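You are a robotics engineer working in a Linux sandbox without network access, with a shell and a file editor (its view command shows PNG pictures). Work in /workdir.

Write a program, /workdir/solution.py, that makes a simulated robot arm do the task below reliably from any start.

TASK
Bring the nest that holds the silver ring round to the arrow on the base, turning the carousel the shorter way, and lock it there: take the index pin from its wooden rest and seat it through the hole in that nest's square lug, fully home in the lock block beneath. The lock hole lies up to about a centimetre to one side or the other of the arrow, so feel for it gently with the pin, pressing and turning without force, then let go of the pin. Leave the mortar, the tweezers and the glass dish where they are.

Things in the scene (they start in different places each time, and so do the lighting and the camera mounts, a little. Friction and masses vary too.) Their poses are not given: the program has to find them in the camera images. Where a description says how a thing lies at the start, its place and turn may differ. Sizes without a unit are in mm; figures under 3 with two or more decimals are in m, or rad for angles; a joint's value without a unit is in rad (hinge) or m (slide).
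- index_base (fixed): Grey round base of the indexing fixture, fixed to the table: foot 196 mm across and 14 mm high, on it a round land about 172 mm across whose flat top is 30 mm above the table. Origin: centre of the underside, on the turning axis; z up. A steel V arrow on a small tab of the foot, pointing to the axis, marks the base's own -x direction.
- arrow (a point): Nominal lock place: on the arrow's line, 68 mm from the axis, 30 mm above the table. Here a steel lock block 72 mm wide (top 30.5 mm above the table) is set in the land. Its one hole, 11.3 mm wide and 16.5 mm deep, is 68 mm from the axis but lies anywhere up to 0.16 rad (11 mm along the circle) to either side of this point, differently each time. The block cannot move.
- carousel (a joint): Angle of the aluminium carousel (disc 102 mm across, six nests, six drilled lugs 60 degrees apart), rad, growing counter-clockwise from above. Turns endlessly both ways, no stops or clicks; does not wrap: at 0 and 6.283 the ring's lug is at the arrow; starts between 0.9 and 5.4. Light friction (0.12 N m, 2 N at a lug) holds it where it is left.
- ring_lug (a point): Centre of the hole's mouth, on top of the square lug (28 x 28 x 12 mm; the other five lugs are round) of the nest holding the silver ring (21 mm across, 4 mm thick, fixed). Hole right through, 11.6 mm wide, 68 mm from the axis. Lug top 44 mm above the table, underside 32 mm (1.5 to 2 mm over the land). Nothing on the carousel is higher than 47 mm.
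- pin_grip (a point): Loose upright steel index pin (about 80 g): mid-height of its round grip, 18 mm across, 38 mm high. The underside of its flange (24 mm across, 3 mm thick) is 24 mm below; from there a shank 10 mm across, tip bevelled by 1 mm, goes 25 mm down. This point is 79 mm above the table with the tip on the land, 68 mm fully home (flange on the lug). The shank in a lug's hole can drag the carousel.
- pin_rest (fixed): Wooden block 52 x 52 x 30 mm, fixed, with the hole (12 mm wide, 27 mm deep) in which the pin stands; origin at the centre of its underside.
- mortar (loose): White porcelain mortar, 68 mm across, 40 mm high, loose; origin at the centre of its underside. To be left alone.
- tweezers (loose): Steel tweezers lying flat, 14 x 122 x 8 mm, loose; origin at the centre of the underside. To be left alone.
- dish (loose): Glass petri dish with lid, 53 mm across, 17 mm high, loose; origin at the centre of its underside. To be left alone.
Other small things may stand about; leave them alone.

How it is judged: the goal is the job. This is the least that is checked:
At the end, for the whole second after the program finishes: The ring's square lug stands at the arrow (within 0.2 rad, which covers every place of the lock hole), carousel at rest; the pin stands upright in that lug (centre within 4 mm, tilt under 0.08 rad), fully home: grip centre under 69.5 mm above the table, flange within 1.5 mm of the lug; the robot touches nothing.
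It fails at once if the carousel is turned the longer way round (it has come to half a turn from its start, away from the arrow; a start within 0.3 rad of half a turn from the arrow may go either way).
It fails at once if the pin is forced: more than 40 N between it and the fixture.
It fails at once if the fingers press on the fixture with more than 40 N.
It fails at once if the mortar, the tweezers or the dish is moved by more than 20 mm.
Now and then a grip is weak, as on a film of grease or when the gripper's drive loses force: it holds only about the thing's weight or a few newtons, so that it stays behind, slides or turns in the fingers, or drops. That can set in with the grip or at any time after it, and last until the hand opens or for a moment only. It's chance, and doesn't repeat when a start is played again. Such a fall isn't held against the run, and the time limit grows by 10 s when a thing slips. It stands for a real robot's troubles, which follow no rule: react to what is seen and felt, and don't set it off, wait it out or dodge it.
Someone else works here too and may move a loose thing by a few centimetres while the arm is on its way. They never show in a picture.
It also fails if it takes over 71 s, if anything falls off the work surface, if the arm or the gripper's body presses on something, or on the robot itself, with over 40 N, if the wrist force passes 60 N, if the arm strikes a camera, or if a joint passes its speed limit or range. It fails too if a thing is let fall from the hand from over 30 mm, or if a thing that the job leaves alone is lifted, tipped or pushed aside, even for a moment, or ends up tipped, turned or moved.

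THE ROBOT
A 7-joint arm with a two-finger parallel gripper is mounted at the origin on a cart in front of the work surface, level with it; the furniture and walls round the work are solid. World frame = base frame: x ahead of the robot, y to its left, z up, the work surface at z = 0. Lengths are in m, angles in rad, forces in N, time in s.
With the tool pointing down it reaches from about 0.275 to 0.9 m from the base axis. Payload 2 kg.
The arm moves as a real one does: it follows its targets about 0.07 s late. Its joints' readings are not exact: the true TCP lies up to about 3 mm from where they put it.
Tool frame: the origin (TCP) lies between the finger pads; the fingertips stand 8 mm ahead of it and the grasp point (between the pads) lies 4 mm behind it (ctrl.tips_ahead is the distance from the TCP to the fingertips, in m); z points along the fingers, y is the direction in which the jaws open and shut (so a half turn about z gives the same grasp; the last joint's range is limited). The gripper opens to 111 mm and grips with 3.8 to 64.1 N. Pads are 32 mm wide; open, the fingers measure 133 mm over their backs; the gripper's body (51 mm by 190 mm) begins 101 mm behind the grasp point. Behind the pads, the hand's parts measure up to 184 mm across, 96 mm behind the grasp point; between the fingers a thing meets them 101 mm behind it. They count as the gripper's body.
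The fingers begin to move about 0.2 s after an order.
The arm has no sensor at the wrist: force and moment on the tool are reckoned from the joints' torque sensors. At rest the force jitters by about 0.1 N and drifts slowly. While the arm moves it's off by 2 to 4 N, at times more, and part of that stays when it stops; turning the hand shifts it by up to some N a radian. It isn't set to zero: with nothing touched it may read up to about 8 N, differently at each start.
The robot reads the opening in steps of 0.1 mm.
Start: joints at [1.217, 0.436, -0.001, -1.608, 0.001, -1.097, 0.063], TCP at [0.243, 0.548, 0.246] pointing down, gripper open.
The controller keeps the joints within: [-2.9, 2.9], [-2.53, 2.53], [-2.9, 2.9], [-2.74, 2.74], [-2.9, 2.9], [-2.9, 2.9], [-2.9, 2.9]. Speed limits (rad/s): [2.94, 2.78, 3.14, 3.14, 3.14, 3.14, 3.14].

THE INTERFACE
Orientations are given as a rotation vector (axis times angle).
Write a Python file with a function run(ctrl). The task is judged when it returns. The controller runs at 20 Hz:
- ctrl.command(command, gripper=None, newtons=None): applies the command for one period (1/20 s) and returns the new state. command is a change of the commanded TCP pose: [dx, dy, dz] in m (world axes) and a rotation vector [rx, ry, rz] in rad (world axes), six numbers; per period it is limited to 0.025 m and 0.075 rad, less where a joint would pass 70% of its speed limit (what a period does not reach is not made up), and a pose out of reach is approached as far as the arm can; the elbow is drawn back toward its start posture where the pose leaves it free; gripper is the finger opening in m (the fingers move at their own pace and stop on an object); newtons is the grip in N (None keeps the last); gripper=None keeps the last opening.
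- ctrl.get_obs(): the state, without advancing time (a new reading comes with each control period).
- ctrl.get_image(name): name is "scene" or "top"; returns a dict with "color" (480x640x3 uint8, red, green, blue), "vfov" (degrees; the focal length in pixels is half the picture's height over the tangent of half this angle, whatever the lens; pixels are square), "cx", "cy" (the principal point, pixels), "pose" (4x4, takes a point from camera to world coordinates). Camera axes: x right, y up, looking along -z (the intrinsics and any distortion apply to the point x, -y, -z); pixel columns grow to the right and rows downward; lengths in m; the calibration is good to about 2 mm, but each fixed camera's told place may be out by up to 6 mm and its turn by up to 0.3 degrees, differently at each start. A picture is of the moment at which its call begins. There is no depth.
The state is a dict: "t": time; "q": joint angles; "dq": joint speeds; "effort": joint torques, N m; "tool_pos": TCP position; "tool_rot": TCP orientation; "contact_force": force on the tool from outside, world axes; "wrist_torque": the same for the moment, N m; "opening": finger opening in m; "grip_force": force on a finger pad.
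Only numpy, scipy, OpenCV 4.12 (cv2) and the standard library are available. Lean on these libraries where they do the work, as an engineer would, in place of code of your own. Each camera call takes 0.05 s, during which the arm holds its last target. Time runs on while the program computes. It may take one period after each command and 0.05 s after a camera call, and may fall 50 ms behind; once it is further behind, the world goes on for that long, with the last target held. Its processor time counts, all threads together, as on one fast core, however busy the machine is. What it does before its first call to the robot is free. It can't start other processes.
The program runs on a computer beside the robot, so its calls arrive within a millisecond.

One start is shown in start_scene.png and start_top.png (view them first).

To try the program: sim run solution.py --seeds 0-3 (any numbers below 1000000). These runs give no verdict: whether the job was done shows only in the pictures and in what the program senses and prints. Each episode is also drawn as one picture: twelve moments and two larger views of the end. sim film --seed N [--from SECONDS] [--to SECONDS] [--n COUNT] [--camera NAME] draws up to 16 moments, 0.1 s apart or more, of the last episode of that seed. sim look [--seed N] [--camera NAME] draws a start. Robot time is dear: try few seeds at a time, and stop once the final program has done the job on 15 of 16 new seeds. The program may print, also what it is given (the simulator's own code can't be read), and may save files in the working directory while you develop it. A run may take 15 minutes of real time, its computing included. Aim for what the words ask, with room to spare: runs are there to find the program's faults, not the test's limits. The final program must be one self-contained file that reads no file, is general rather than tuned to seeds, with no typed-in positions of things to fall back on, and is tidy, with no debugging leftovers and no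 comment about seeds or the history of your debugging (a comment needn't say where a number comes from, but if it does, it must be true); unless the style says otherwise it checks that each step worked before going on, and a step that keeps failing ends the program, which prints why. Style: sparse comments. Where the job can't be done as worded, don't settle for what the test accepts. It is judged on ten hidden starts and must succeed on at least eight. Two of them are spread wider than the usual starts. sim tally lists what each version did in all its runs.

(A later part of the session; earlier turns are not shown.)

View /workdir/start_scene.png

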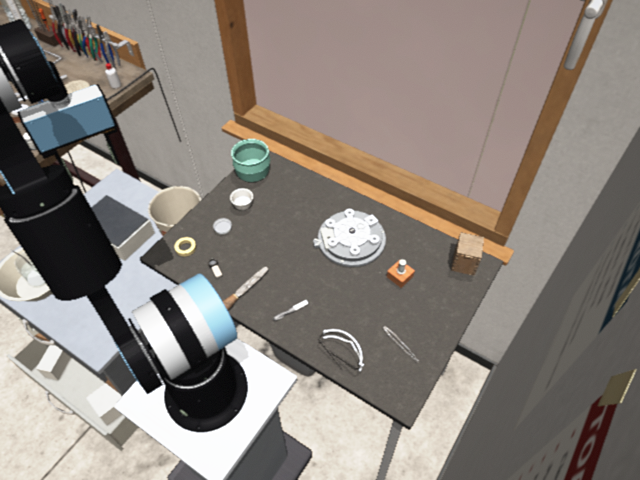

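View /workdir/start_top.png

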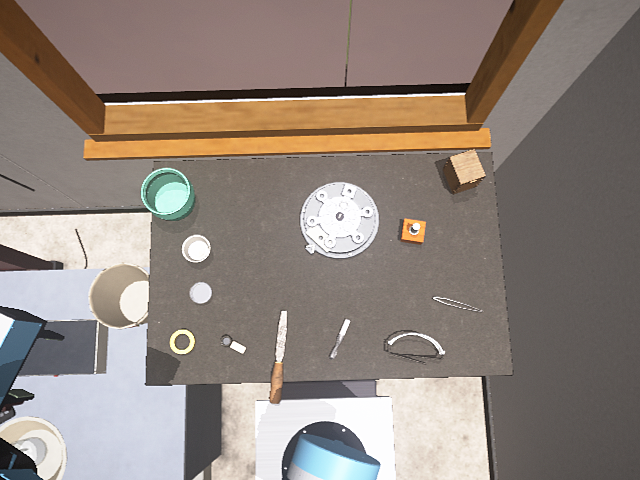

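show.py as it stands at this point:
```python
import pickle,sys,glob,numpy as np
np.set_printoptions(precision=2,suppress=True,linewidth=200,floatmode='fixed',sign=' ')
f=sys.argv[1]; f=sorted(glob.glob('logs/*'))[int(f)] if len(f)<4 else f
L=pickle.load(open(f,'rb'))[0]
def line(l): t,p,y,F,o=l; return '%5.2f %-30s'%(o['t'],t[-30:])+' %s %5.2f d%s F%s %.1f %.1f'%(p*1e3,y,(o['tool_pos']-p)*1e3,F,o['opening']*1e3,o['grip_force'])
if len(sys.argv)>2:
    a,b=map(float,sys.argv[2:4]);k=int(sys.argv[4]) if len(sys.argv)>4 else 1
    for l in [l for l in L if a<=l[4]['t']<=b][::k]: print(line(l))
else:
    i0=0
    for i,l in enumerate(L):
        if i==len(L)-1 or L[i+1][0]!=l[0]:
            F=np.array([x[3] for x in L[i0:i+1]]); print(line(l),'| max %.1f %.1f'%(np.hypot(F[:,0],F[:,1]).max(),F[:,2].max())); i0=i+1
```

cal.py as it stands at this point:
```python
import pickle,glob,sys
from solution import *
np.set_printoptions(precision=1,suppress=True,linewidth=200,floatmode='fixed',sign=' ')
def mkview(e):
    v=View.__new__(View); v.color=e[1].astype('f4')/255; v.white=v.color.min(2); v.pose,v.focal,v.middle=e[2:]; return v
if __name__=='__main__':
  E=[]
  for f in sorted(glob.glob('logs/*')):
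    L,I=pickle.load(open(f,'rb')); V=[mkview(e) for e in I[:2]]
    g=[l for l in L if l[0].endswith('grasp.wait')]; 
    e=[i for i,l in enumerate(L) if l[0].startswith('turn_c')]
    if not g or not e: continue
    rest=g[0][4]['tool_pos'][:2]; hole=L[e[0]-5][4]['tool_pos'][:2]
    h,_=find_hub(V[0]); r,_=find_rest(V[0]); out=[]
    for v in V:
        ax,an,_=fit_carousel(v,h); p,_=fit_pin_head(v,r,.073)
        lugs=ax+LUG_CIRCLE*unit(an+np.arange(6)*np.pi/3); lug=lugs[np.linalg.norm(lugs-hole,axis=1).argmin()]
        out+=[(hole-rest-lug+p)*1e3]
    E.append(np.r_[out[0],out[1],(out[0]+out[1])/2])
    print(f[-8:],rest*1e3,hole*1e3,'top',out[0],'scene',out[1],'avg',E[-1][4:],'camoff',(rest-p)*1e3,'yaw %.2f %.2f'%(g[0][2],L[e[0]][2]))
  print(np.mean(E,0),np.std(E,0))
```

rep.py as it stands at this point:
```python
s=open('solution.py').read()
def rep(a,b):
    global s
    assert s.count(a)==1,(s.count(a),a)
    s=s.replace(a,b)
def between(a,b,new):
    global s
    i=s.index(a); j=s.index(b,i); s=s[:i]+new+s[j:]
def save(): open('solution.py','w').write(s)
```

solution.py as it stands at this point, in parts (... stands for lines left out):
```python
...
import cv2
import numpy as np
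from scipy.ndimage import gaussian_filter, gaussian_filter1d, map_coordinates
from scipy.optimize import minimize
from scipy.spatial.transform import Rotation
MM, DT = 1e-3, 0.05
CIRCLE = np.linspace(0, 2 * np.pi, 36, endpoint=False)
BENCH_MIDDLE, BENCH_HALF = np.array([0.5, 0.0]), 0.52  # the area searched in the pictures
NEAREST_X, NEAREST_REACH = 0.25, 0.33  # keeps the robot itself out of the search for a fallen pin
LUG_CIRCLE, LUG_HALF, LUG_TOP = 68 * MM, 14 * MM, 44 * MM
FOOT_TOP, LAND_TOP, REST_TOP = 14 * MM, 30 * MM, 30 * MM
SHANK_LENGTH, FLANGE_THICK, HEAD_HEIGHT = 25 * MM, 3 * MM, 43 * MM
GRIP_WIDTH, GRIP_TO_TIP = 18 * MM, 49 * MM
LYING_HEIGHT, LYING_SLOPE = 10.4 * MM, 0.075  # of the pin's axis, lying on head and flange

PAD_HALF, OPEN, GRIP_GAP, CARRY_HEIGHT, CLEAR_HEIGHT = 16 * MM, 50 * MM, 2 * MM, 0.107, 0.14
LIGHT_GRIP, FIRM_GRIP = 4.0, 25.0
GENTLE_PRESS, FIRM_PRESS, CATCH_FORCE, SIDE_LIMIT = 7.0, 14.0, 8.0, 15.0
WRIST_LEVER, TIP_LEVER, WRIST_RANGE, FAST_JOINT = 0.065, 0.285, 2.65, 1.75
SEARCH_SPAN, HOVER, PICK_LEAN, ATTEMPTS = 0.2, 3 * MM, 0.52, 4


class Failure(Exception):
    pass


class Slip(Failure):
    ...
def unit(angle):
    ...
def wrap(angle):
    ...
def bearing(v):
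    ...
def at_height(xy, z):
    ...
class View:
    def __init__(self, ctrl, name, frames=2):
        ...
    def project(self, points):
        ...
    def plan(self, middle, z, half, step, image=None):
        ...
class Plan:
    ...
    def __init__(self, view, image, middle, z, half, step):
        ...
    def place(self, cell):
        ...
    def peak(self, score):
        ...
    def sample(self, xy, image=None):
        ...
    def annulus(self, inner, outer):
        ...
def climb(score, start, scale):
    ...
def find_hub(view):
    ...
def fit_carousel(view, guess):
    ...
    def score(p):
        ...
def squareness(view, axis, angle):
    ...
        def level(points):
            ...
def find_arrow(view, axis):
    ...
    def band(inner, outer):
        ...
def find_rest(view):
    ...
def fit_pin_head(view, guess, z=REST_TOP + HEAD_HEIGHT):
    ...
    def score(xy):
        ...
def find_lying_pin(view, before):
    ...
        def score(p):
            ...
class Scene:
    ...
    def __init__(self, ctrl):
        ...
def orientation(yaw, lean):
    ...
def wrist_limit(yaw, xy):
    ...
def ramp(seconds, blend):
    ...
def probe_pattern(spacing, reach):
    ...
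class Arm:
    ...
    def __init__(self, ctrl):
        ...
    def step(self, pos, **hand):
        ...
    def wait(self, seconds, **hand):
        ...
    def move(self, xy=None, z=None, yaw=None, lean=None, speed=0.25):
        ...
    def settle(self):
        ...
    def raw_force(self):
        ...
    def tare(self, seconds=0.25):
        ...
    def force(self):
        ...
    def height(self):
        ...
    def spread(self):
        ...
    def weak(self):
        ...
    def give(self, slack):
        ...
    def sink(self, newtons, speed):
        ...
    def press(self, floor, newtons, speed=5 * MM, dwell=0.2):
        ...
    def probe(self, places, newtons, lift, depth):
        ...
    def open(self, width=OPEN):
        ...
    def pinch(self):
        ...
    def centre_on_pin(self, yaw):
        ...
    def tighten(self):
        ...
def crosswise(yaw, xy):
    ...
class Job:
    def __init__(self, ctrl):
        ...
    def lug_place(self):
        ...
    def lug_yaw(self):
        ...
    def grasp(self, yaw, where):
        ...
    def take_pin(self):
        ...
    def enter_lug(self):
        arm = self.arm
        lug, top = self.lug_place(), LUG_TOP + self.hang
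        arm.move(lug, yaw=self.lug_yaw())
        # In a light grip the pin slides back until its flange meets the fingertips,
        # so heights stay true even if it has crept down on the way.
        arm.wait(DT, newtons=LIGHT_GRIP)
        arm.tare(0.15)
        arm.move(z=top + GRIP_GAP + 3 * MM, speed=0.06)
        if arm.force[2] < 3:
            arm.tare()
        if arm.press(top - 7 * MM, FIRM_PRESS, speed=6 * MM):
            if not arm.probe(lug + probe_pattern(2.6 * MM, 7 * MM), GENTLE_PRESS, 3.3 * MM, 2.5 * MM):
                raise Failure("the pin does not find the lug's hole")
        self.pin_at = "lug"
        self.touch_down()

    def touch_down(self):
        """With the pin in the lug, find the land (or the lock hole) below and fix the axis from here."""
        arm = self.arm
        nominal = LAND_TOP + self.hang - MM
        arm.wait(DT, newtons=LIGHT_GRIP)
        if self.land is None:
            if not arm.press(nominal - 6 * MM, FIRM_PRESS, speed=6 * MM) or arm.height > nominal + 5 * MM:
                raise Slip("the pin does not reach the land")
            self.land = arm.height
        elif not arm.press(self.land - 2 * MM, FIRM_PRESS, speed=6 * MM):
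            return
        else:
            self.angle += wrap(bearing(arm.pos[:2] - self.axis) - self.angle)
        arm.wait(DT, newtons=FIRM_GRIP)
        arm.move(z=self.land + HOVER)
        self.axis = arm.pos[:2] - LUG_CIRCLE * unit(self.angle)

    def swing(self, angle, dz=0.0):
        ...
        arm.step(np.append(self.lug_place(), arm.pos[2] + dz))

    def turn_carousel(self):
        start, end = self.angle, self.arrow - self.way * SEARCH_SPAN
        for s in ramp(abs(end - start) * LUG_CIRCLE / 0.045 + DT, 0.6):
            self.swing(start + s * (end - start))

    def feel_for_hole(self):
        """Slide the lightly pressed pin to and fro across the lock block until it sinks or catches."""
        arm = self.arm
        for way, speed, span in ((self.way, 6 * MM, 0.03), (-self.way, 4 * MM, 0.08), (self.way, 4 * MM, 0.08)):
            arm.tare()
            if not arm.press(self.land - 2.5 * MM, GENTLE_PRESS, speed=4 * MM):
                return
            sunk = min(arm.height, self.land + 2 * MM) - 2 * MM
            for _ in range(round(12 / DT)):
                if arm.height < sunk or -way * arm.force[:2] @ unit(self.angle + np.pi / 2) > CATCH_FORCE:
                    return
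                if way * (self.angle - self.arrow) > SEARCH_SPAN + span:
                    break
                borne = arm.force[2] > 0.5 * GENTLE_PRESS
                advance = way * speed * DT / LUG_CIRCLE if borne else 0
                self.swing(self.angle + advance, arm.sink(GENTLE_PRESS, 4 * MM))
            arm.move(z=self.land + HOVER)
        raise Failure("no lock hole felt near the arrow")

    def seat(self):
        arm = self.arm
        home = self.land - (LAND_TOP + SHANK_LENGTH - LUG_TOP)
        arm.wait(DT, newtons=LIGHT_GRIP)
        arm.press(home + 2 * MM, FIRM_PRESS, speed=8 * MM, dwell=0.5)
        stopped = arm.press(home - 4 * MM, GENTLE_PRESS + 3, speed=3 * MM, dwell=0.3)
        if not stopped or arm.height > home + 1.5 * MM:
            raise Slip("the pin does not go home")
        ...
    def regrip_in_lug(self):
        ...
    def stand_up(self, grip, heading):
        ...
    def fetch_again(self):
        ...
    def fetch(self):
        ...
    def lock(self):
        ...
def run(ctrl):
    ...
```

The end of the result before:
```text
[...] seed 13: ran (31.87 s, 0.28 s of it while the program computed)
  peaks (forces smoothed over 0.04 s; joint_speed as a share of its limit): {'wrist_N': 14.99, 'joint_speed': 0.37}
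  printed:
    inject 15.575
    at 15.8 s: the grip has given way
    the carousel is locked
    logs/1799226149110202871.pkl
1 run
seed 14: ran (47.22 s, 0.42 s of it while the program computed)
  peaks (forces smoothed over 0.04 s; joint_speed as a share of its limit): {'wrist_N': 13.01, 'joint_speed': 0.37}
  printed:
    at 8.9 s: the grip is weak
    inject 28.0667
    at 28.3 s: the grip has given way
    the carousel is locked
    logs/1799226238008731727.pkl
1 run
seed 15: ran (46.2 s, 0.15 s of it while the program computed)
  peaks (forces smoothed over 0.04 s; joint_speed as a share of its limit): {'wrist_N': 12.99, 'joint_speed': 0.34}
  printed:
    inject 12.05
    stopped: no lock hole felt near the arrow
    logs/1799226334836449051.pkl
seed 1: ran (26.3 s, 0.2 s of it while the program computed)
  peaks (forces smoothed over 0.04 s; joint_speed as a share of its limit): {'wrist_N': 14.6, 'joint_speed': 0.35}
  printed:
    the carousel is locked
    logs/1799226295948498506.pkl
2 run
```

```bash
cd /workdir; python3 show.py logs/1799226334836449051.pkl | awk '$1>9'| cut -c1-150; python3 show.py logs/1799226334836449051.pkl 11.9 19 6| cut -c1-130; sim film --seed 15 --from 13 --to 40 --n 4
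```

View /workdir/pics/part_9_15.png

```text
 9.65 lock.fetch.take_pin.move       [ 468.38 -315.39  107.00]  0.18 d[ 0.72  0.04  1.81] F[-0.81 -0.40 -1.33] 17.4 25.0 | max 3.6 -0.1
11.30 lock.fetch.enter_lug.move      [591.51 -20.46 107.00]  0.18 d[ 0.09  3.50 -0.06] F[ 0.09  2.05 -0.69] 17.4 25.0 | max 2.0 0.0
11.35 lock.fetch.enter_lug.wait      [591.51 -20.46 107.00]  0.18 d[ 0.05  2.84  0.04] F[-0.01  1.86 -0.89] 17.8 4.0 | max 1.9 -0.9
11.50 lock.fetch.enter_lug.tare      [591.51 -20.46 107.00]  0.18 d[-0.48 -0.73  0.45] F[-0.83  1.02 -1.31] 17.8 4.0 | max 1.7 -1.2
12.05 lock.fetch.enter_lug.move      [591.51 -20.46  85.00]  0.18 d[-0.30  0.36  0.36] F[ 0.75 -0.21  0.18] 17.8 4.0 | max 0.8 1.0
12.30 lock.fetch.enter_lug.tare      [591.51 -20.46  85.00]  0.18 d[-0.76  0.36 -0.37] F[ 0.82 -0.03  1.63] 18.9 0.0 | max 0.9 1.6
14.65 lock.fetch.enter_lug.press     [591.51 -20.46  70.90]  0.18 d[ 1.31  0.55  1.94] F[-0.85 -0.22  5.70] 17.8 4.0 | max 1.0 6.8
14.70 etch.enter_lug.touch_down.wait [591.51 -20.46  70.90]  0.18 d[ 1.33  0.56  1.66] F[-0.65 -0.21  5.76] 17.8 4.0 | max 0.7 5.8
16.15 tch.enter_lug.touch_down.press [591.51 -20.46  63.10]  0.18 d[ 2.22  0.74  2.38] F[-1.36  0.85 12.19] 17.8 7.3 | max 1.7 12.7
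16.20 etch.enter_lug.touch_down.wait [591.51 -20.46  63.10]  0.18 d[ 2.22  0.75  2.39] F[-1.39  0.90 12.95] 17.3 30.7 | max 1.7 12.9
16.30 etch.enter_lug.touch_down.move [591.51 -20.46  68.47]  0.18 d[ 1.85  0.75 -2.71] F[-0.51 -0.66 -1.45] 17.3 29.8 | max 1.5 12.3
19.45 lock.turn_carousel.swing       [ 506.07   34.22   68.47]  1.85 d[-0.14  2.19  0.89] F[ 0.79  1.87 -2.46] 17.4 29.0 | max 3.2 -0.6
19.70 lock.feel_for_hole.tare        [ 506.07   34.22   68.47]  1.85 d[-0.61  2.14  1.25] F[ 0.44  1.21 -3.14] 17.4 28.9 | max 1.6 -3.1
20.05 lock.feel_for_hole.press       [ 506.07   34.22   67.79]  1.85 d[-0.45  2.17  1.57] F[-0.66  0.13  5.51] 17.4 29.3 | max 0.8 5.7
24.95 lock.feel_for_hole.swing       [ 479.78   21.80   65.71]  2.28 d[-0.30  1.88  0.44] F[-0.86  0.41  6.06] 17.4 29.3 | max 2.0 6.3
25.05 lock.feel_for_hole.move        [ 479.78   21.80   68.47]  2.28 d[-0.84  1.53 -1.92] F[-0.57 -0.90 -0.86] 17.4 28.9 | max 1.1 3.4
25.30 lock.feel_for_hole.tare        [ 479.78   21.80   68.47]  2.28 d[-1.49  0.79  0.56] F[-2.03 -0.82 -1.45] 17.4 28.9 | max 2.2 -0.8
25.70 lock.feel_for_hole.press       [ 479.78   21.80   67.60]  2.28 d[-1.35  0.84  1.41] F[-0.88  0.31  6.01] 17.4 29.3 | max 0.9 6.0
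34.45 lock.feel_for_hole.swing       [ 510.77   37.29   67.20]  1.77 d[-0.28  0.60  1.09] F[-0.94  1.07  7.41] 17.4 29.2 | max 2.8 7.7
34.55 lock.feel_for_hole.move        [ 510.77   37.29   68.47]  1.77 d[-0.02  0.66 -0.14] F[ 0.11  0.71  4.59] 17.4 29.0 | max 1.1 7.1
34.80 lock.feel_for_hole.tare        [ 510.77   37.29   68.47]  1.77 d[ 0.00  0.62  0.13] F[-0.45  0.83  1.97] 17.4 28.9 | max 1.6 3.4
35.20 lock.feel_for_hole.press       [ 510.77   37.29   67.56]  1.77 d[ 0.31  0.60  1.12] F[-0.72  0.49  5.17] 17.4 29.2 | max 1.0 5.6
44.80 lock.feel_for_hole.swing       [ 476.58   21.13   64.76]  2.33 d[ 1.42  1.27  1.35] F[-0.40  0.70  7.26] 17.4 29.3 | max 2.6 7.3
44.90 lock.feel_for_hole.move        [ 476.58   21.13   68.47]  2.33 d[ 1.01  1.14 -1.82] F[ 0.23 -0.85 -1.35] 17.4 28.8 | max 0.9 3.1
11.90 lock.fetch.enter_lug.move      [591.51 -20.46  89.13]  0.18 d[ 0.28 -0.02  3.91] F[-0.21 -0.13  0.79] 17.8 4.0
12.20 lock.fetch.enter_lug.tare      [591.51 -20.46  85.00]  0.18 d[-0.65  0.39 -0.53] F[ 0.89  0.13  0.92] 17.8 4.0
12.50 lock.fetch.enter_lug.press     [591.51 -20.46  83.80]  0.18 d[ 0.20  0.39  1.44] F[ 0.03 -0.23  0.64] 19.5 0.0
12.80 lock.fetch.enter_lug.press     [591.51 -20.46  82.00]  0.18 d[ 0.36  0.42  1.53] F[-0.50 -0.18  0.36] 19.5 0.0
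13.10 lock.fetch.enter_lug.press     [591.51 -20.46  80.20]  0.18 d[ 1.06  0.48  1.86] F[-0.66  0.56  6.78] 17.8 4.0
13.40 lock.fetch.enter_lug.press     [591.51 -20.46  78.40]  0.18 d[ 1.04  0.49  1.84] F[-0.59  0.60  6.42] 17.8 4.0
13.70 lock.fetch.enter_lug.press     [591.51 -20.46  76.60]  0.18 d[ 1.04  0.49  1.84] F[-0.35  0.47  6.28] 17.8 4.0
14.00 lock.fetch.enter_lug.press     [591.51 -20.46  74.80]  0.18 d[ 1.08  0.51  1.85] F[-0.65  0.19  6.07] 17.8 4.0
14.30 lock.fetch.enter_lug.press     [591.51 -20.46  73.00]  0.18 d[ 1.16  0.53  1.88] F[-0.44  0.20  5.69] 17.8 4.0
14.60 lock.fetch.enter_lug.press     [591.51 -20.46  71.20]  0.18 d[ 1.29  0.55  1.93] F[-0.77 -0.19  5.82] 17.8 4.0
14.90 tch.enter_lug.touch_down.press [591.51 -20.46  69.70]  0.18 d[ 1.38  0.57  2.01] F[-0.62  0.10  5.80] 17.8 4.0
15.20 tch.enter_lug.touch_down.press [591.51 -20.46  67.90]  0.18 d[ 1.56  0.61  2.03] F[-0.74  0.08  5.67] 17.8 4.0
15.50 tch.enter_lug.touch_down.press [591.51 -20.46  66.10]  0.18 d[ 1.79  0.64  2.13] F[-0.84  0.17  6.05] 17.8 4.0
15.80 tch.enter_lug.touch_down.press [591.51 -20.46  64.30]  0.18 d[ 2.04  0.68  2.23] F[-1.04  0.31  5.71] 17.8 4.0
16.10 tch.enter_lug.touch_down.press [591.51 -20.46  63.13]  0.18 d[ 2.22  0.74  2.33] F[-1.42  0.93 12.71] 17.8 7.3
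16.40 lock.turn_carousel.swing       [591.54 -20.34  68.47]  0.18 d[ 0.99  0.79 -0.53] F[ 1.17 -0.38 -1.91] 17.3 29.6
16.70 lock.turn_carousel.swing       [590.42 -14.74  68.47]  0.26 d[ 1.52 -2.31  0.66] F[ 2.29 -1.67 -1.76] 17.4 29.2
17.00 lock.turn_carousel.swing       [586.09  -2.75  68.47]  0.45 d[ 2.06 -1.98  0.81] F[ 1.99 -0.86 -2.18] 17.4 29.2
17.30 lock.turn_carousel.swing       [ 579.30    8.46   68.47]  0.64 d[ 2.64 -1.47  0.85] F[ 1.21 -2.39 -3.93] 17.4 29.2
17.60 lock.turn_carousel.swing       [ 570.49   18.15   68.47]  0.84 d[ 3.15 -0.82  0.86] F[ 2.37 -1.42 -2.53] 17.4 29.2
17.90 lock.turn_carousel.swing       [ 559.95   25.95   68.47]  1.03 d[ 3.61 -0.04  0.88] F[ 1.92 -0.53 -2.02] 17.4 29.2
18.20 lock.turn_carousel.swing       [ 548.14   31.65   68.47]  1.22 d[ 3.91  0.80  0.89] F[ 2.02  1.08 -1.65] 17.4 29.2
18.50 lock.turn_carousel.swing       [ 535.48   35.01   68.47]  1.42 d[ 4.00  1.72  0.89] F[ 1.69  1.27 -1.68] 17.4 29.2
18.80 lock.turn_carousel.swing       [ 522.41   35.96   68.47]  1.61 d[ 3.90  2.57  0.88] F[ 1.70  1.10 -2.11] 17.4 29.2
picture: /workdir/pics/part_9_15.png
```

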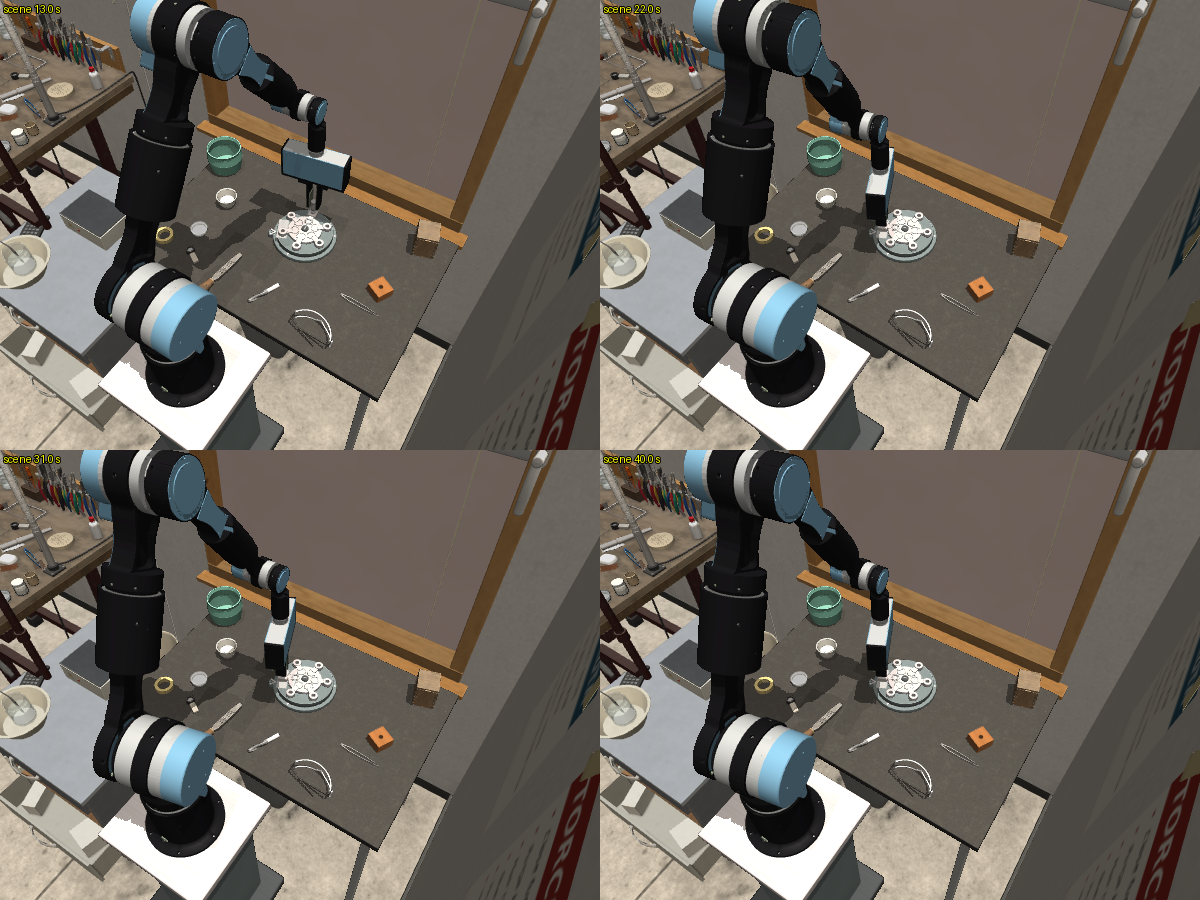

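```bash
cd /workdir; python3 show.py logs/1799226334836449051.pkl 19.6 26 3| cut -c1-130;  python3 show.py logs/1799226334836449051.pkl 26 35 8| cut -c1-130; python3 -c "
import pickle,numpy as np
from cal import *
L,I=pickle.load(open('logs/1799226334836449051.pkl','rb')); v=mkview(I[0]); ax,an,_=fit_carousel(v,find_hub(v)[0]); print(ax*1e3,an,find_arrow(v,ax))
import cv2; cv2.imwrite('z.png',(v.plan(ax,.03,.13,.0004,v.color).image[...,::-1].clip(0,1)*255).astype('u1'))"
```

View /workdir/z.png

```text
19.60 lock.feel_for_hole.tare        [ 506.07   34.22   68.47]  1.85 d[-0.62  2.11  1.25] F[ 0.53  1.24 -3.90] 17.4 28.9
19.75 lock.feel_for_hole.press       [ 506.07   34.22   68.27]  1.85 d[-0.60  2.14  1.43] F[-0.24  0.16  1.09] 17.4 29.0
19.90 lock.feel_for_hole.press       [ 506.07   34.22   67.85]  1.85 d[-0.50  2.14  1.63] F[-0.70  0.16  5.68] 17.4 29.3
20.05 lock.feel_for_hole.press       [ 506.07   34.22   67.79]  1.85 d[-0.45  2.17  1.57] F[-0.66  0.13  5.51] 17.4 29.3
20.20 lock.feel_for_hole.swing       [ 505.20   33.97   67.73]  1.86 d[ 0.32  2.43  1.60] F[ 0.11  0.28  5.39] 17.4 29.2
20.35 lock.feel_for_hole.swing       [ 504.34   33.70   67.64]  1.88 d[ 0.55  2.52  1.71] F[-0.03  0.45  5.05] 17.4 29.2
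20.50 lock.feel_for_hole.swing       [ 503.49   33.43   67.58]  1.89 d[ 0.57  2.55  1.75] F[-0.80  1.08  6.06] 17.4 29.3
20.65 lock.feel_for_hole.swing       [ 502.60   33.25   67.54]  1.90 d[ 0.67  2.52  1.79] F[-0.72  1.45  5.80] 17.4 29.3
20.80 lock.feel_for_hole.swing       [ 501.70   33.09   67.48]  1.92 d[ 0.87  2.50  1.85] F[-0.92  1.60  5.24] 17.4 29.2
20.95 lock.feel_for_hole.swing       [ 500.80   32.93   67.40]  1.93 d[ 1.13  2.50  1.94] F[-0.08  1.68  4.89] 17.4 29.2
21.10 lock.feel_for_hole.swing       [ 499.92   32.71   67.30]  1.94 d[ 1.40  2.54  2.03] F[-0.04  1.28  4.58] 17.4 29.2
21.25 lock.feel_for_hole.swing       [ 499.05   32.47   67.22]  1.96 d[ 1.47  2.53  2.08] F[-0.55  1.59  5.62] 17.4 29.2
21.40 lock.feel_for_hole.swing       [ 498.14   32.30   67.17]  1.97 d[ 1.49  2.44  2.08] F[-0.69  1.80  6.02] 17.4 29.2
21.55 lock.feel_for_hole.swing       [ 497.26   32.09   67.12]  1.98 d[ 1.43  2.37  2.06] F[-0.80  1.30  5.71] 17.4 29.2
21.70 lock.feel_for_hole.swing       [ 496.38   31.84   67.07]  2.00 d[ 1.38  2.26  2.03] F[-0.92  1.34  5.79] 17.4 29.2
21.85 lock.feel_for_hole.swing       [ 495.53   31.55   67.01]  2.01 d[ 1.26  2.20  1.99] F[-0.78  0.48  5.72] 17.4 29.2
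22.00 lock.feel_for_hole.swing       [ 494.72   31.16   66.95]  2.02 d[ 1.19  2.23  1.96] F[-0.60  0.39  5.61] 17.4 29.2
22.15 lock.feel_for_hole.swing       [ 493.89   30.79   66.89]  2.04 d[ 1.12  2.21  1.91] F[-0.60  1.00  5.65] 17.4 29.2
22.30 lock.feel_for_hole.swing       [ 493.06   30.44   66.84]  2.05 d[ 1.05  2.17  1.84] F[-0.80  0.88  5.47] 17.4 29.2
22.45 lock.feel_for_hole.swing       [ 492.23   30.08   66.78]  2.06 d[ 0.97  2.12  1.77] F[-1.28  0.81  5.96] 17.4 29.2
22.60 lock.feel_for_hole.swing       [ 491.40   29.73   66.74]  2.08 d[ 0.85  2.03  1.66] F[-1.26  0.58  6.09] 17.4 29.2
22.75 lock.feel_for_hole.swing       [ 490.59   29.34   66.71]  2.09 d[ 0.74  1.94  1.54] F[-0.49  0.60  5.94] 17.4 29.2
22.90 lock.feel_for_hole.swing       [ 489.81   28.89   66.67]  2.10 d[ 0.61  1.94  1.42] F[-0.98  0.46  6.28] 17.4 29.2
23.05 lock.feel_for_hole.swing       [ 489.03   28.44   66.64]  2.12 d[ 0.51  1.92  1.30] F[-1.16  0.30  6.14] 17.4 29.2
23.20 lock.feel_for_hole.swing       [ 488.25   27.99   66.60]  2.13 d[ 0.40  1.89  1.16] F[-1.32  0.38  6.23] 17.4 29.2
23.35 lock.feel_for_hole.swing       [ 487.47   27.54   66.57]  2.14 d[ 0.29  1.84  1.01] F[-0.78  0.16  5.68] 17.4 29.2
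23.50 lock.feel_for_hole.swing       [ 486.71   27.05   66.51]  2.16 d[ 0.13  1.77  0.89] F[-0.70  0.29  5.47] 17.4 29.2
23.65 lock.feel_for_hole.swing       [ 485.97   26.55   66.44]  2.17 d[ 0.03  1.75  0.76] F[-0.71  0.27  5.35] 17.4 29.2
23.80 lock.feel_for_hole.swing       [ 485.22   26.04   66.37]  2.18 d[-0.08  1.73  0.65] F[-0.88  0.01  4.98] 17.4 29.2
23.95 lock.feel_for_hole.swing       [ 484.49   25.52   66.28]  2.19 d[-0.19  1.71  0.54] F[-0.90  0.17  4.83] 17.4 29.2
24.10 lock.feel_for_hole.swing       [ 483.76   24.99   66.18]  2.21 d[-0.30  1.68  0.42] F[-0.96 -0.16  4.73] 17.4 29.2
24.25 lock.feel_for_hole.swing       [ 483.04   24.45   66.09]  2.22 d[-0.40  1.66  0.30] F[-0.71 -0.43  4.61] 17.4 29.2
24.40 lock.feel_for_hole.swing       [ 482.33   23.90   66.00]  2.23 d[-0.46  1.66  0.34] F[-0.45 -0.63  5.32] 17.4 29.2
24.55 lock.feel_for_hole.swing       [ 481.63   23.34   65.93]  2.25 d[-0.52  1.66  0.35] F[-0.39 -0.40  4.80] 17.4 29.2
24.70 lock.feel_for_hole.swing       [ 480.93   22.77   65.83]  2.26 d[-0.57  1.65  0.35] F[-0.38 -0.61  4.88] 17.4 29.2
24.85 lock.feel_for_hole.swing       [ 480.24   22.19   65.75]  2.27 d[-0.38  1.80  0.41] F[-0.18 -0.10  5.38] 17.4 29.3
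25.00 lock.feel_for_hole.move        [ 479.78   21.80   67.09]  2.28 d[-0.54  1.71 -0.91] F[-1.10 -0.13  3.39] 17.4 29.2
25.15 lock.feel_for_hole.tare        [ 479.78   21.80   68.47]  2.28 d[-1.67  0.86 -0.28] F[-0.87 -0.79 -0.92] 17.4 28.9
25.30 lock.feel_for_hole.tare        [ 479.78   21.80   68.47]  2.28 d[-1.49  0.79  0.56] F[-2.03 -0.82 -1.45] 17.4 28.9
25.45 lock.feel_for_hole.press       [ 479.78   21.80   67.87]  2.28 d[-1.44  0.82  1.37] F[ 0.09  0.13  1.14] 17.4 29.0
25.60 lock.feel_for_hole.press       [ 479.78   21.80   67.63]  2.28 d[-1.36  0.83  1.40] F[-0.85  0.40  6.03] 17.4 29.3
25.75 lock.feel_for_hole.swing       [ 479.93   21.93   67.58]  2.28 d[-1.49  0.72  1.42] F[-1.00  0.18  5.82] 17.4 29.3
25.90 lock.feel_for_hole.swing       [ 480.39   22.32   67.54]  2.27 d[-1.83  0.42  1.43] F[-1.16 -0.21  5.97] 17.4 29.2
26.00 lock.feel_for_hole.swing       [ 480.70   22.58   67.50]  2.27 d[-2.02  0.29  1.36] F[-1.28 -0.90  5.42] 17.4 29.2
26.40 lock.feel_for_hole.swing       [ 481.94   23.59   67.35]  2.24 d[-2.55 -0.04  1.27] F[-1.56 -1.84  5.66] 17.4 29.2
26.80 lock.feel_for_hole.swing       [ 483.20   24.57   67.25]  2.22 d[-2.47  0.04  1.29] F[-2.40 -0.82  6.62] 17.4 29.2
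27.20 lock.feel_for_hole.swing       [ 484.48   25.54   67.22]  2.19 d[-2.40  0.08  1.29] F[-2.38 -0.61  6.92] 17.4 29.2
27.60 lock.feel_for_hole.swing       [ 485.78   26.46   67.20]  2.17 d[-2.34  0.14  1.31] F[-2.14 -0.90  7.07] 17.4 29.2
28.00 lock.feel_for_hole.swing       [ 487.11   27.35   67.20]  2.15 d[-2.28  0.19  1.31] F[-2.06 -0.63  7.23] 17.4 29.2
28.40 lock.feel_for_hole.swing       [ 488.46   28.21   67.19]  2.12 d[-2.23  0.24  1.31] F[-1.89 -0.42  7.07] 17.4 29.2
28.80 lock.feel_for_hole.swing       [ 489.83   29.03   67.19]  2.10 d[-2.17  0.29  1.32] F[-1.55 -0.17  6.73] 17.4 29.2
29.20 lock.feel_for_hole.swing       [ 491.22   29.83   67.14]  2.08 d[-2.09  0.33  1.36] F[-0.97  0.22  6.88] 17.4 29.2
29.60 lock.feel_for_hole.swing       [ 492.63   30.59   67.12]  2.05 d[-1.99  0.38  1.37] F[-0.97  0.35  6.84] 17.4 29.2
30.00 lock.feel_for_hole.swing       [ 494.01   31.41   67.12]  2.03 d[-1.89  0.36  1.37] F[-1.28  0.38  7.10] 17.4 29.2
30.40 lock.feel_for_hole.swing       [ 495.44   32.12   67.13]  2.01 d[-1.84  0.37  1.36] F[-1.49  0.20  7.27] 17.4 29.1
30.80 lock.feel_for_hole.swing       [ 496.90   32.78   67.11]  1.98 d[-1.77  0.40  1.38] F[-0.98  0.16  6.80] 17.4 29.1
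31.20 lock.feel_for_hole.swing       [ 498.37   33.41   67.10]  1.96 d[-1.63  0.45  1.39] F[-1.06 -0.21  6.96] 17.4 29.2
31.60 lock.feel_for_hole.swing       [ 499.86   34.00   67.12]  1.94 d[-1.51  0.49  1.37] F[-1.11  0.05  7.01] 17.4 29.2
32.00 lock.feel_for_hole.swing       [ 501.36   34.55   67.15]  1.91 d[-1.35  0.54  1.33] F[-1.13  0.29  7.07] 17.4 29.1
32.40 lock.feel_for_hole.swing       [ 502.87   35.07   67.15]  1.89 d[-1.23  0.57  1.32] F[-1.19  0.17  6.91] 17.4 29.1
32.80 lock.feel_for_hole.swing       [ 504.40   35.55   67.14]  1.87 d[-1.05  0.61  1.32] F[-1.18 -0.35  6.96] 17.4 29.2
33.20 lock.feel_for_hole.swing       [ 505.93   36.00   67.12]  1.84 d[-0.91  0.64  1.31] F[-1.33 -0.23  7.06] 17.4 29.2
33.60 lock.feel_for_hole.swing       [ 507.48   36.41   67.15]  1.82 d[-0.73  0.66  1.24] F[-1.36  0.14  7.72] 17.4 29.2
34.00 lock.feel_for_hole.swing       [ 509.04   36.78   67.17]  1.79 d[-0.62  0.67  1.23] F[-0.59  0.66  6.82] 17.4 29.2
34.40 lock.feel_for_hole.swing       [ 510.58   37.24   67.19]  1.77 d[-0.32  0.60  1.11] F[-0.76  0.88  7.32] 17.4 29.2
34.80 lock.feel_for_hole.tare        [ 510.77   37.29   68.47]  1.77 d[ 0.00  0.62  0.13] F[-0.45  0.83  1.97] 17.4 28.9
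[520.9 -30.4] 0.17855042712285268 (np.float64(2.050761871093337), np.float32(0.17906235))
```

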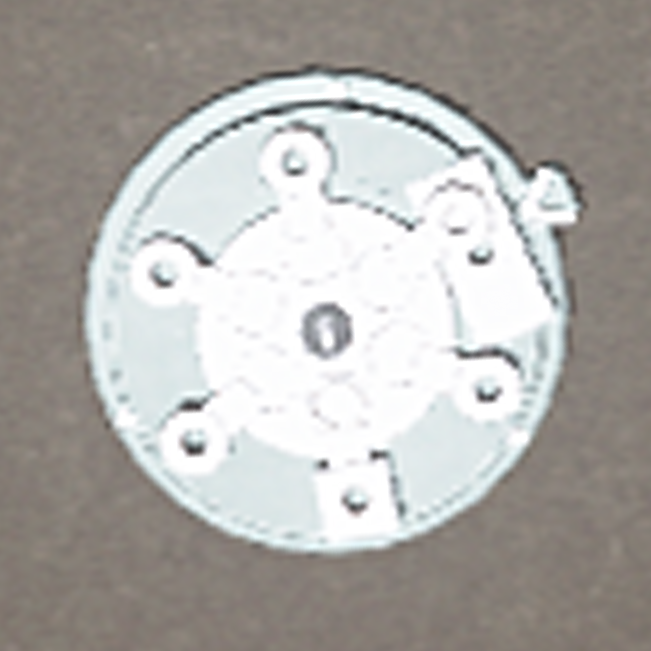

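```bash
cd /workdir; python3 - <<'E'
from rep import *
between("    def feel_for_hole","    def seat",'''    def feel_for_hole(self):
        """Slide the lightly pressed pin across the lock block until it sinks or catches."""
        arm = self.arm
        arm.tare()
        if not arm.press(self.land - 2.5 * MM, GENTLE_PRESS, speed=4 * MM):
            return
        if arm.height > self.land + 2.7 * MM:
            raise Slip("the pin is askew in the lug")
        sunk = arm.height - 2 * MM
        for _ in range(round(12 / DT)):
            drag = -self.way * arm.force[:2] @ unit(self.angle + np.pi / 2)
            if arm.height < sunk or drag > CATCH_FORCE:
                return
            if self.way * (self.angle - self.arrow) > SEARCH_SPAN + 0.05:
                break
            borne = arm.force[2] > 0.5 * GENTLE_PRESS
            advance = self.way * 6 * MM * DT / LUG_CIRCLE if borne else 0
            self.swing(self.angle + advance, arm.sink(GENTLE_PRESS, 4 * MM))
        self.way = -self.way  # the next search starts from this side
        raise Slip("no lock hole felt near the arrow")

''')
rep("PICK_LEAN, ATTEMPTS = 0.2,","PICK_LEAN, ATTEMPTS = 0.21,")
rep("0.52, 4\n","0.52, 5\n")
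rep('''        arm.wait(DT, newtons=LIGHT_GRIP)
        arm.tare(0.15)''','''        arm.wait(DT, newtons=None if arm.weak else LIGHT_GRIP)
        arm.tare(0.15)''')
save()
E
python3 -c "
import pickle,glob
for f in sorted(glob.glob('logs/*')):
  L,_=pickle.load(open(f,'rb'))
  a=[l for l in L if 'touch_down' in l[0] and l[0].endswith('press')]; b=[l for l in L if 'feel_for' in l[0] and l[0].endswith('press')]; c=[l for l in L if 'seat' in l[0] and l[0].endswith('press')]
  if a and b and c: print([round(float(x[-1][4]['tool_pos'][2]*1e3),1) for x in (a,b,c)])
"
. ./mk.sh; mk "'enter_lug.move',44,12,.0195"; sim run dev.py --seeds 15 | grep -v drawn;  mk "'enter_lug.move',10,2,.0182"; sim run dev.py --seeds 2 | grep -v drawn; mk "'take_pin.move',72,8,.021"; sim run dev.py --seeds 0 | grep -v drawn; python3 show.py -1 | cut -c1-150 | head -24
```

```text
[65.6, 66.1, 54.7]
[65.5, 66.2, 54.6]
[65.5, 66.1, 54.7]
[65.2, 66.2, 54.4]
[65.5, 66.2, 54.6]
[65.5, 66.2, 54.8]
[65.8, 65.8, 54.5]
[65.9, 66.0, 54.6]
[65.5, 66.2, 54.6]
seed 15: ran (38.05 s, 0.25 s of it while the program computed)
  peaks (forces smoothed over 0.04 s; joint_speed as a share of its limit): {'wrist_N': 13.06, 'joint_speed': 0.35}
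  printed:
    inject 12.15
    at 20.1 s: the pin is askew in the lug
    the carousel is locked
    logs/1799226512813919957.pkl
1 run
seed 2: ran (25.38 s, 0.23 s of it while the program computed)
  peaks (forces smoothed over 0.04 s; joint_speed as a share of its limit): {'wrist_N': 12.7, 'joint_speed': 0.35}
  printed:
    inject 8.5333
    the carousel is locked
    logs/1799226581184280928.pkl
1 run
seed 0: ran (35.96 s, 0.21 s of it while the program computed)
  peaks (forces smoothed over 0.04 s; joint_speed as a share of its limit): {'wrist_N': 14.17, 'joint_speed': 0.35}
  printed:
    at 19.7 s: the pin is askew in the lug
    the carousel is locked
    logs/1799226663574409027.pkl
1 run
 0.46 lock.fetch.take_pin.wait       [ 243.19  548.00  245.76]  1.15 d[-0.00 -0.00 -0.00] F[-0.04 -0.03 -0.01] 111.1 0.0 | max 0.0 -0.0
 2.76 lock.fetch.take_pin.move       [ 492.03  304.30   43.00] -0.12 d[-0.51 -0.39 -0.75] F[ 1.66 -3.52 -0.87] 50.0 0.0 | max 4.0 1.0
 3.06 grasp.centre_on_pin.pinch.tare [ 492.03  304.30   43.00] -0.12 d[ 0.46  0.77  1.24] F[ 1.78 -3.55 -0.99] 50.0 0.0 | max 4.0 -0.6
 3.51 grasp.centre_on_pin.pinch.wait [ 492.03  304.30   43.00] -0.12 d[ 0.32  0.78  0.73] F[ 0.10  0.75 -0.52] 17.8 4.0 | max 0.8 0.1
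 3.61 grasp.centre_on_pin.pinch.move [ 492.03  304.30   43.00] -0.12 d[ 0.34  0.76  0.74] F[ 0.05  0.94 -0.53] 17.8 4.0 | max 0.9 -0.3
 3.96 .grasp.centre_on_pin.open.wait [ 492.03  304.30   43.00] -0.12 d[ 0.09 -0.11  0.68] F[-0.21  0.19  0.13] 44.8 0.0 | max 1.4 0.1
 5.51 e_pin.grasp.centre_on_pin.move [ 492.03  304.30   43.00]  1.45 d[ 0.92  0.12  0.95] F[-2.68  3.77  0.16] 50.0 0.0 | max 4.8 0.9
 5.81 grasp.centre_on_pin.pinch.tare [ 492.03  304.30   43.00]  1.45 d[ 0.24  0.78  1.32] F[-2.74  3.79 -0.02] 50.0 0.0 | max 4.7 0.2
 6.26 grasp.centre_on_pin.pinch.wait [ 492.03  304.30   43.00]  1.45 d[-0.28  0.48  0.69] F[-0.65  0.51 -0.13] 17.8 4.0 | max 4.5 4.7
 6.36 grasp.centre_on_pin.pinch.move [ 492.03  304.30   43.00]  1.45 d[-0.28  0.46  0.68] F[-0.94  0.85  0.48] 17.9 4.0 | max 1.3 0.5
 6.61 ch.take_pin.grasp.tighten.wait [ 492.03  304.30   43.00]  1.45 d[-0.19  0.53  0.66] F[-1.69  1.25  0.73] 17.4 24.9 | max 2.1 0.8
 7.46 lock.fetch.take_pin.move       [ 492.03  304.30  107.00]  1.45 d[ 1.14  0.74  1.90] F[ 0.45 -0.27 -1.25] 17.4 24.9 | max 2.2 0.6
 9.61 lock.fetch.enter_lug.move      [ 589.85 -134.41  107.00]  1.45 d[-1.09 -2.22 -0.14] F[-0.13 -0.07 -1.10] 17.4 24.9 | max 1.0 0.4
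 9.66 lock.fetch.enter_lug.wait      [ 589.85 -134.41  107.00]  1.45 d[-0.87 -1.84 -0.06] F[-0.21 -0.08 -0.71] 17.8 4.0 | max 0.2 -0.7
 9.81 lock.fetch.enter_lug.tare      [ 589.85 -134.41  107.00]  1.45 d[-0.11  2.12 -0.07] F[-0.06 -0.42 -0.83] 17.8 4.0 | max 0.4 -0.8
10.36 lock.fetch.enter_lug.move      [ 589.85 -134.41   85.00]  1.45 d[-0.29  0.58  0.39] F[-0.04  0.29  0.72] 17.8 4.0 | max 0.8 1.9
10.61 lock.fetch.enter_lug.tare      [ 589.85 -134.41   85.00]  1.45 d[-0.60  0.56 -0.34] F[ 0.07  0.54  0.89] 17.8 4.0 | max 0.6 1.3
12.81 lock.fetch.enter_lug.press     [ 590.60 -134.01   71.80]  1.45 d[ 0.05  0.37  1.03] F[ 1.00  0.64  0.19] 17.8 4.0 | max 1.5 4.9
12.86 etch.enter_lug.touch_down.wait [ 590.60 -134.01   71.80]  1.45 d[ 0.05  0.39  0.73] F[ 1.05  0.63  0.14] 17.8 4.0 | max 1.2 0.1
14.66 tch.enter_lug.touch_down.press [ 590.71 -133.94   63.72]  1.45 d[ 0.28 -0.11  1.86] F[-1.78  0.66 12.04] 17.8 6.1 | max 1.9 12.0
14.71 etch.enter_lug.touch_down.wait [ 590.71 -133.94   63.72]  1.45 d[ 0.25 -0.12  1.87] F[-2.13  0.87 13.33] 17.4 28.0 | max 2.3 13.3
14.81 etch.enter_lug.touch_down.move [ 590.71 -133.94   68.58]  1.45 d[ 0.12 -0.02 -2.79] F[ 0.70 -0.21  0.14] 17.4 27.5 | max 2.1 12.9
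19.06 lock.turn_carousel.swing       [562.26 -11.99  68.58] -0.95 d[-2.86  2.06  0.05] F[-2.98 -3.39  2.51] 17.4 27.4 | max 7.0 2.5
19.31 lock.feel_for_hole.tare        [562.26 -11.99  68.58] -0.95 d[-2.18  2.31  0.18] F[-2.61 -2.49 -1.08] 17.4 27.2 | max 4.2 0.8
```

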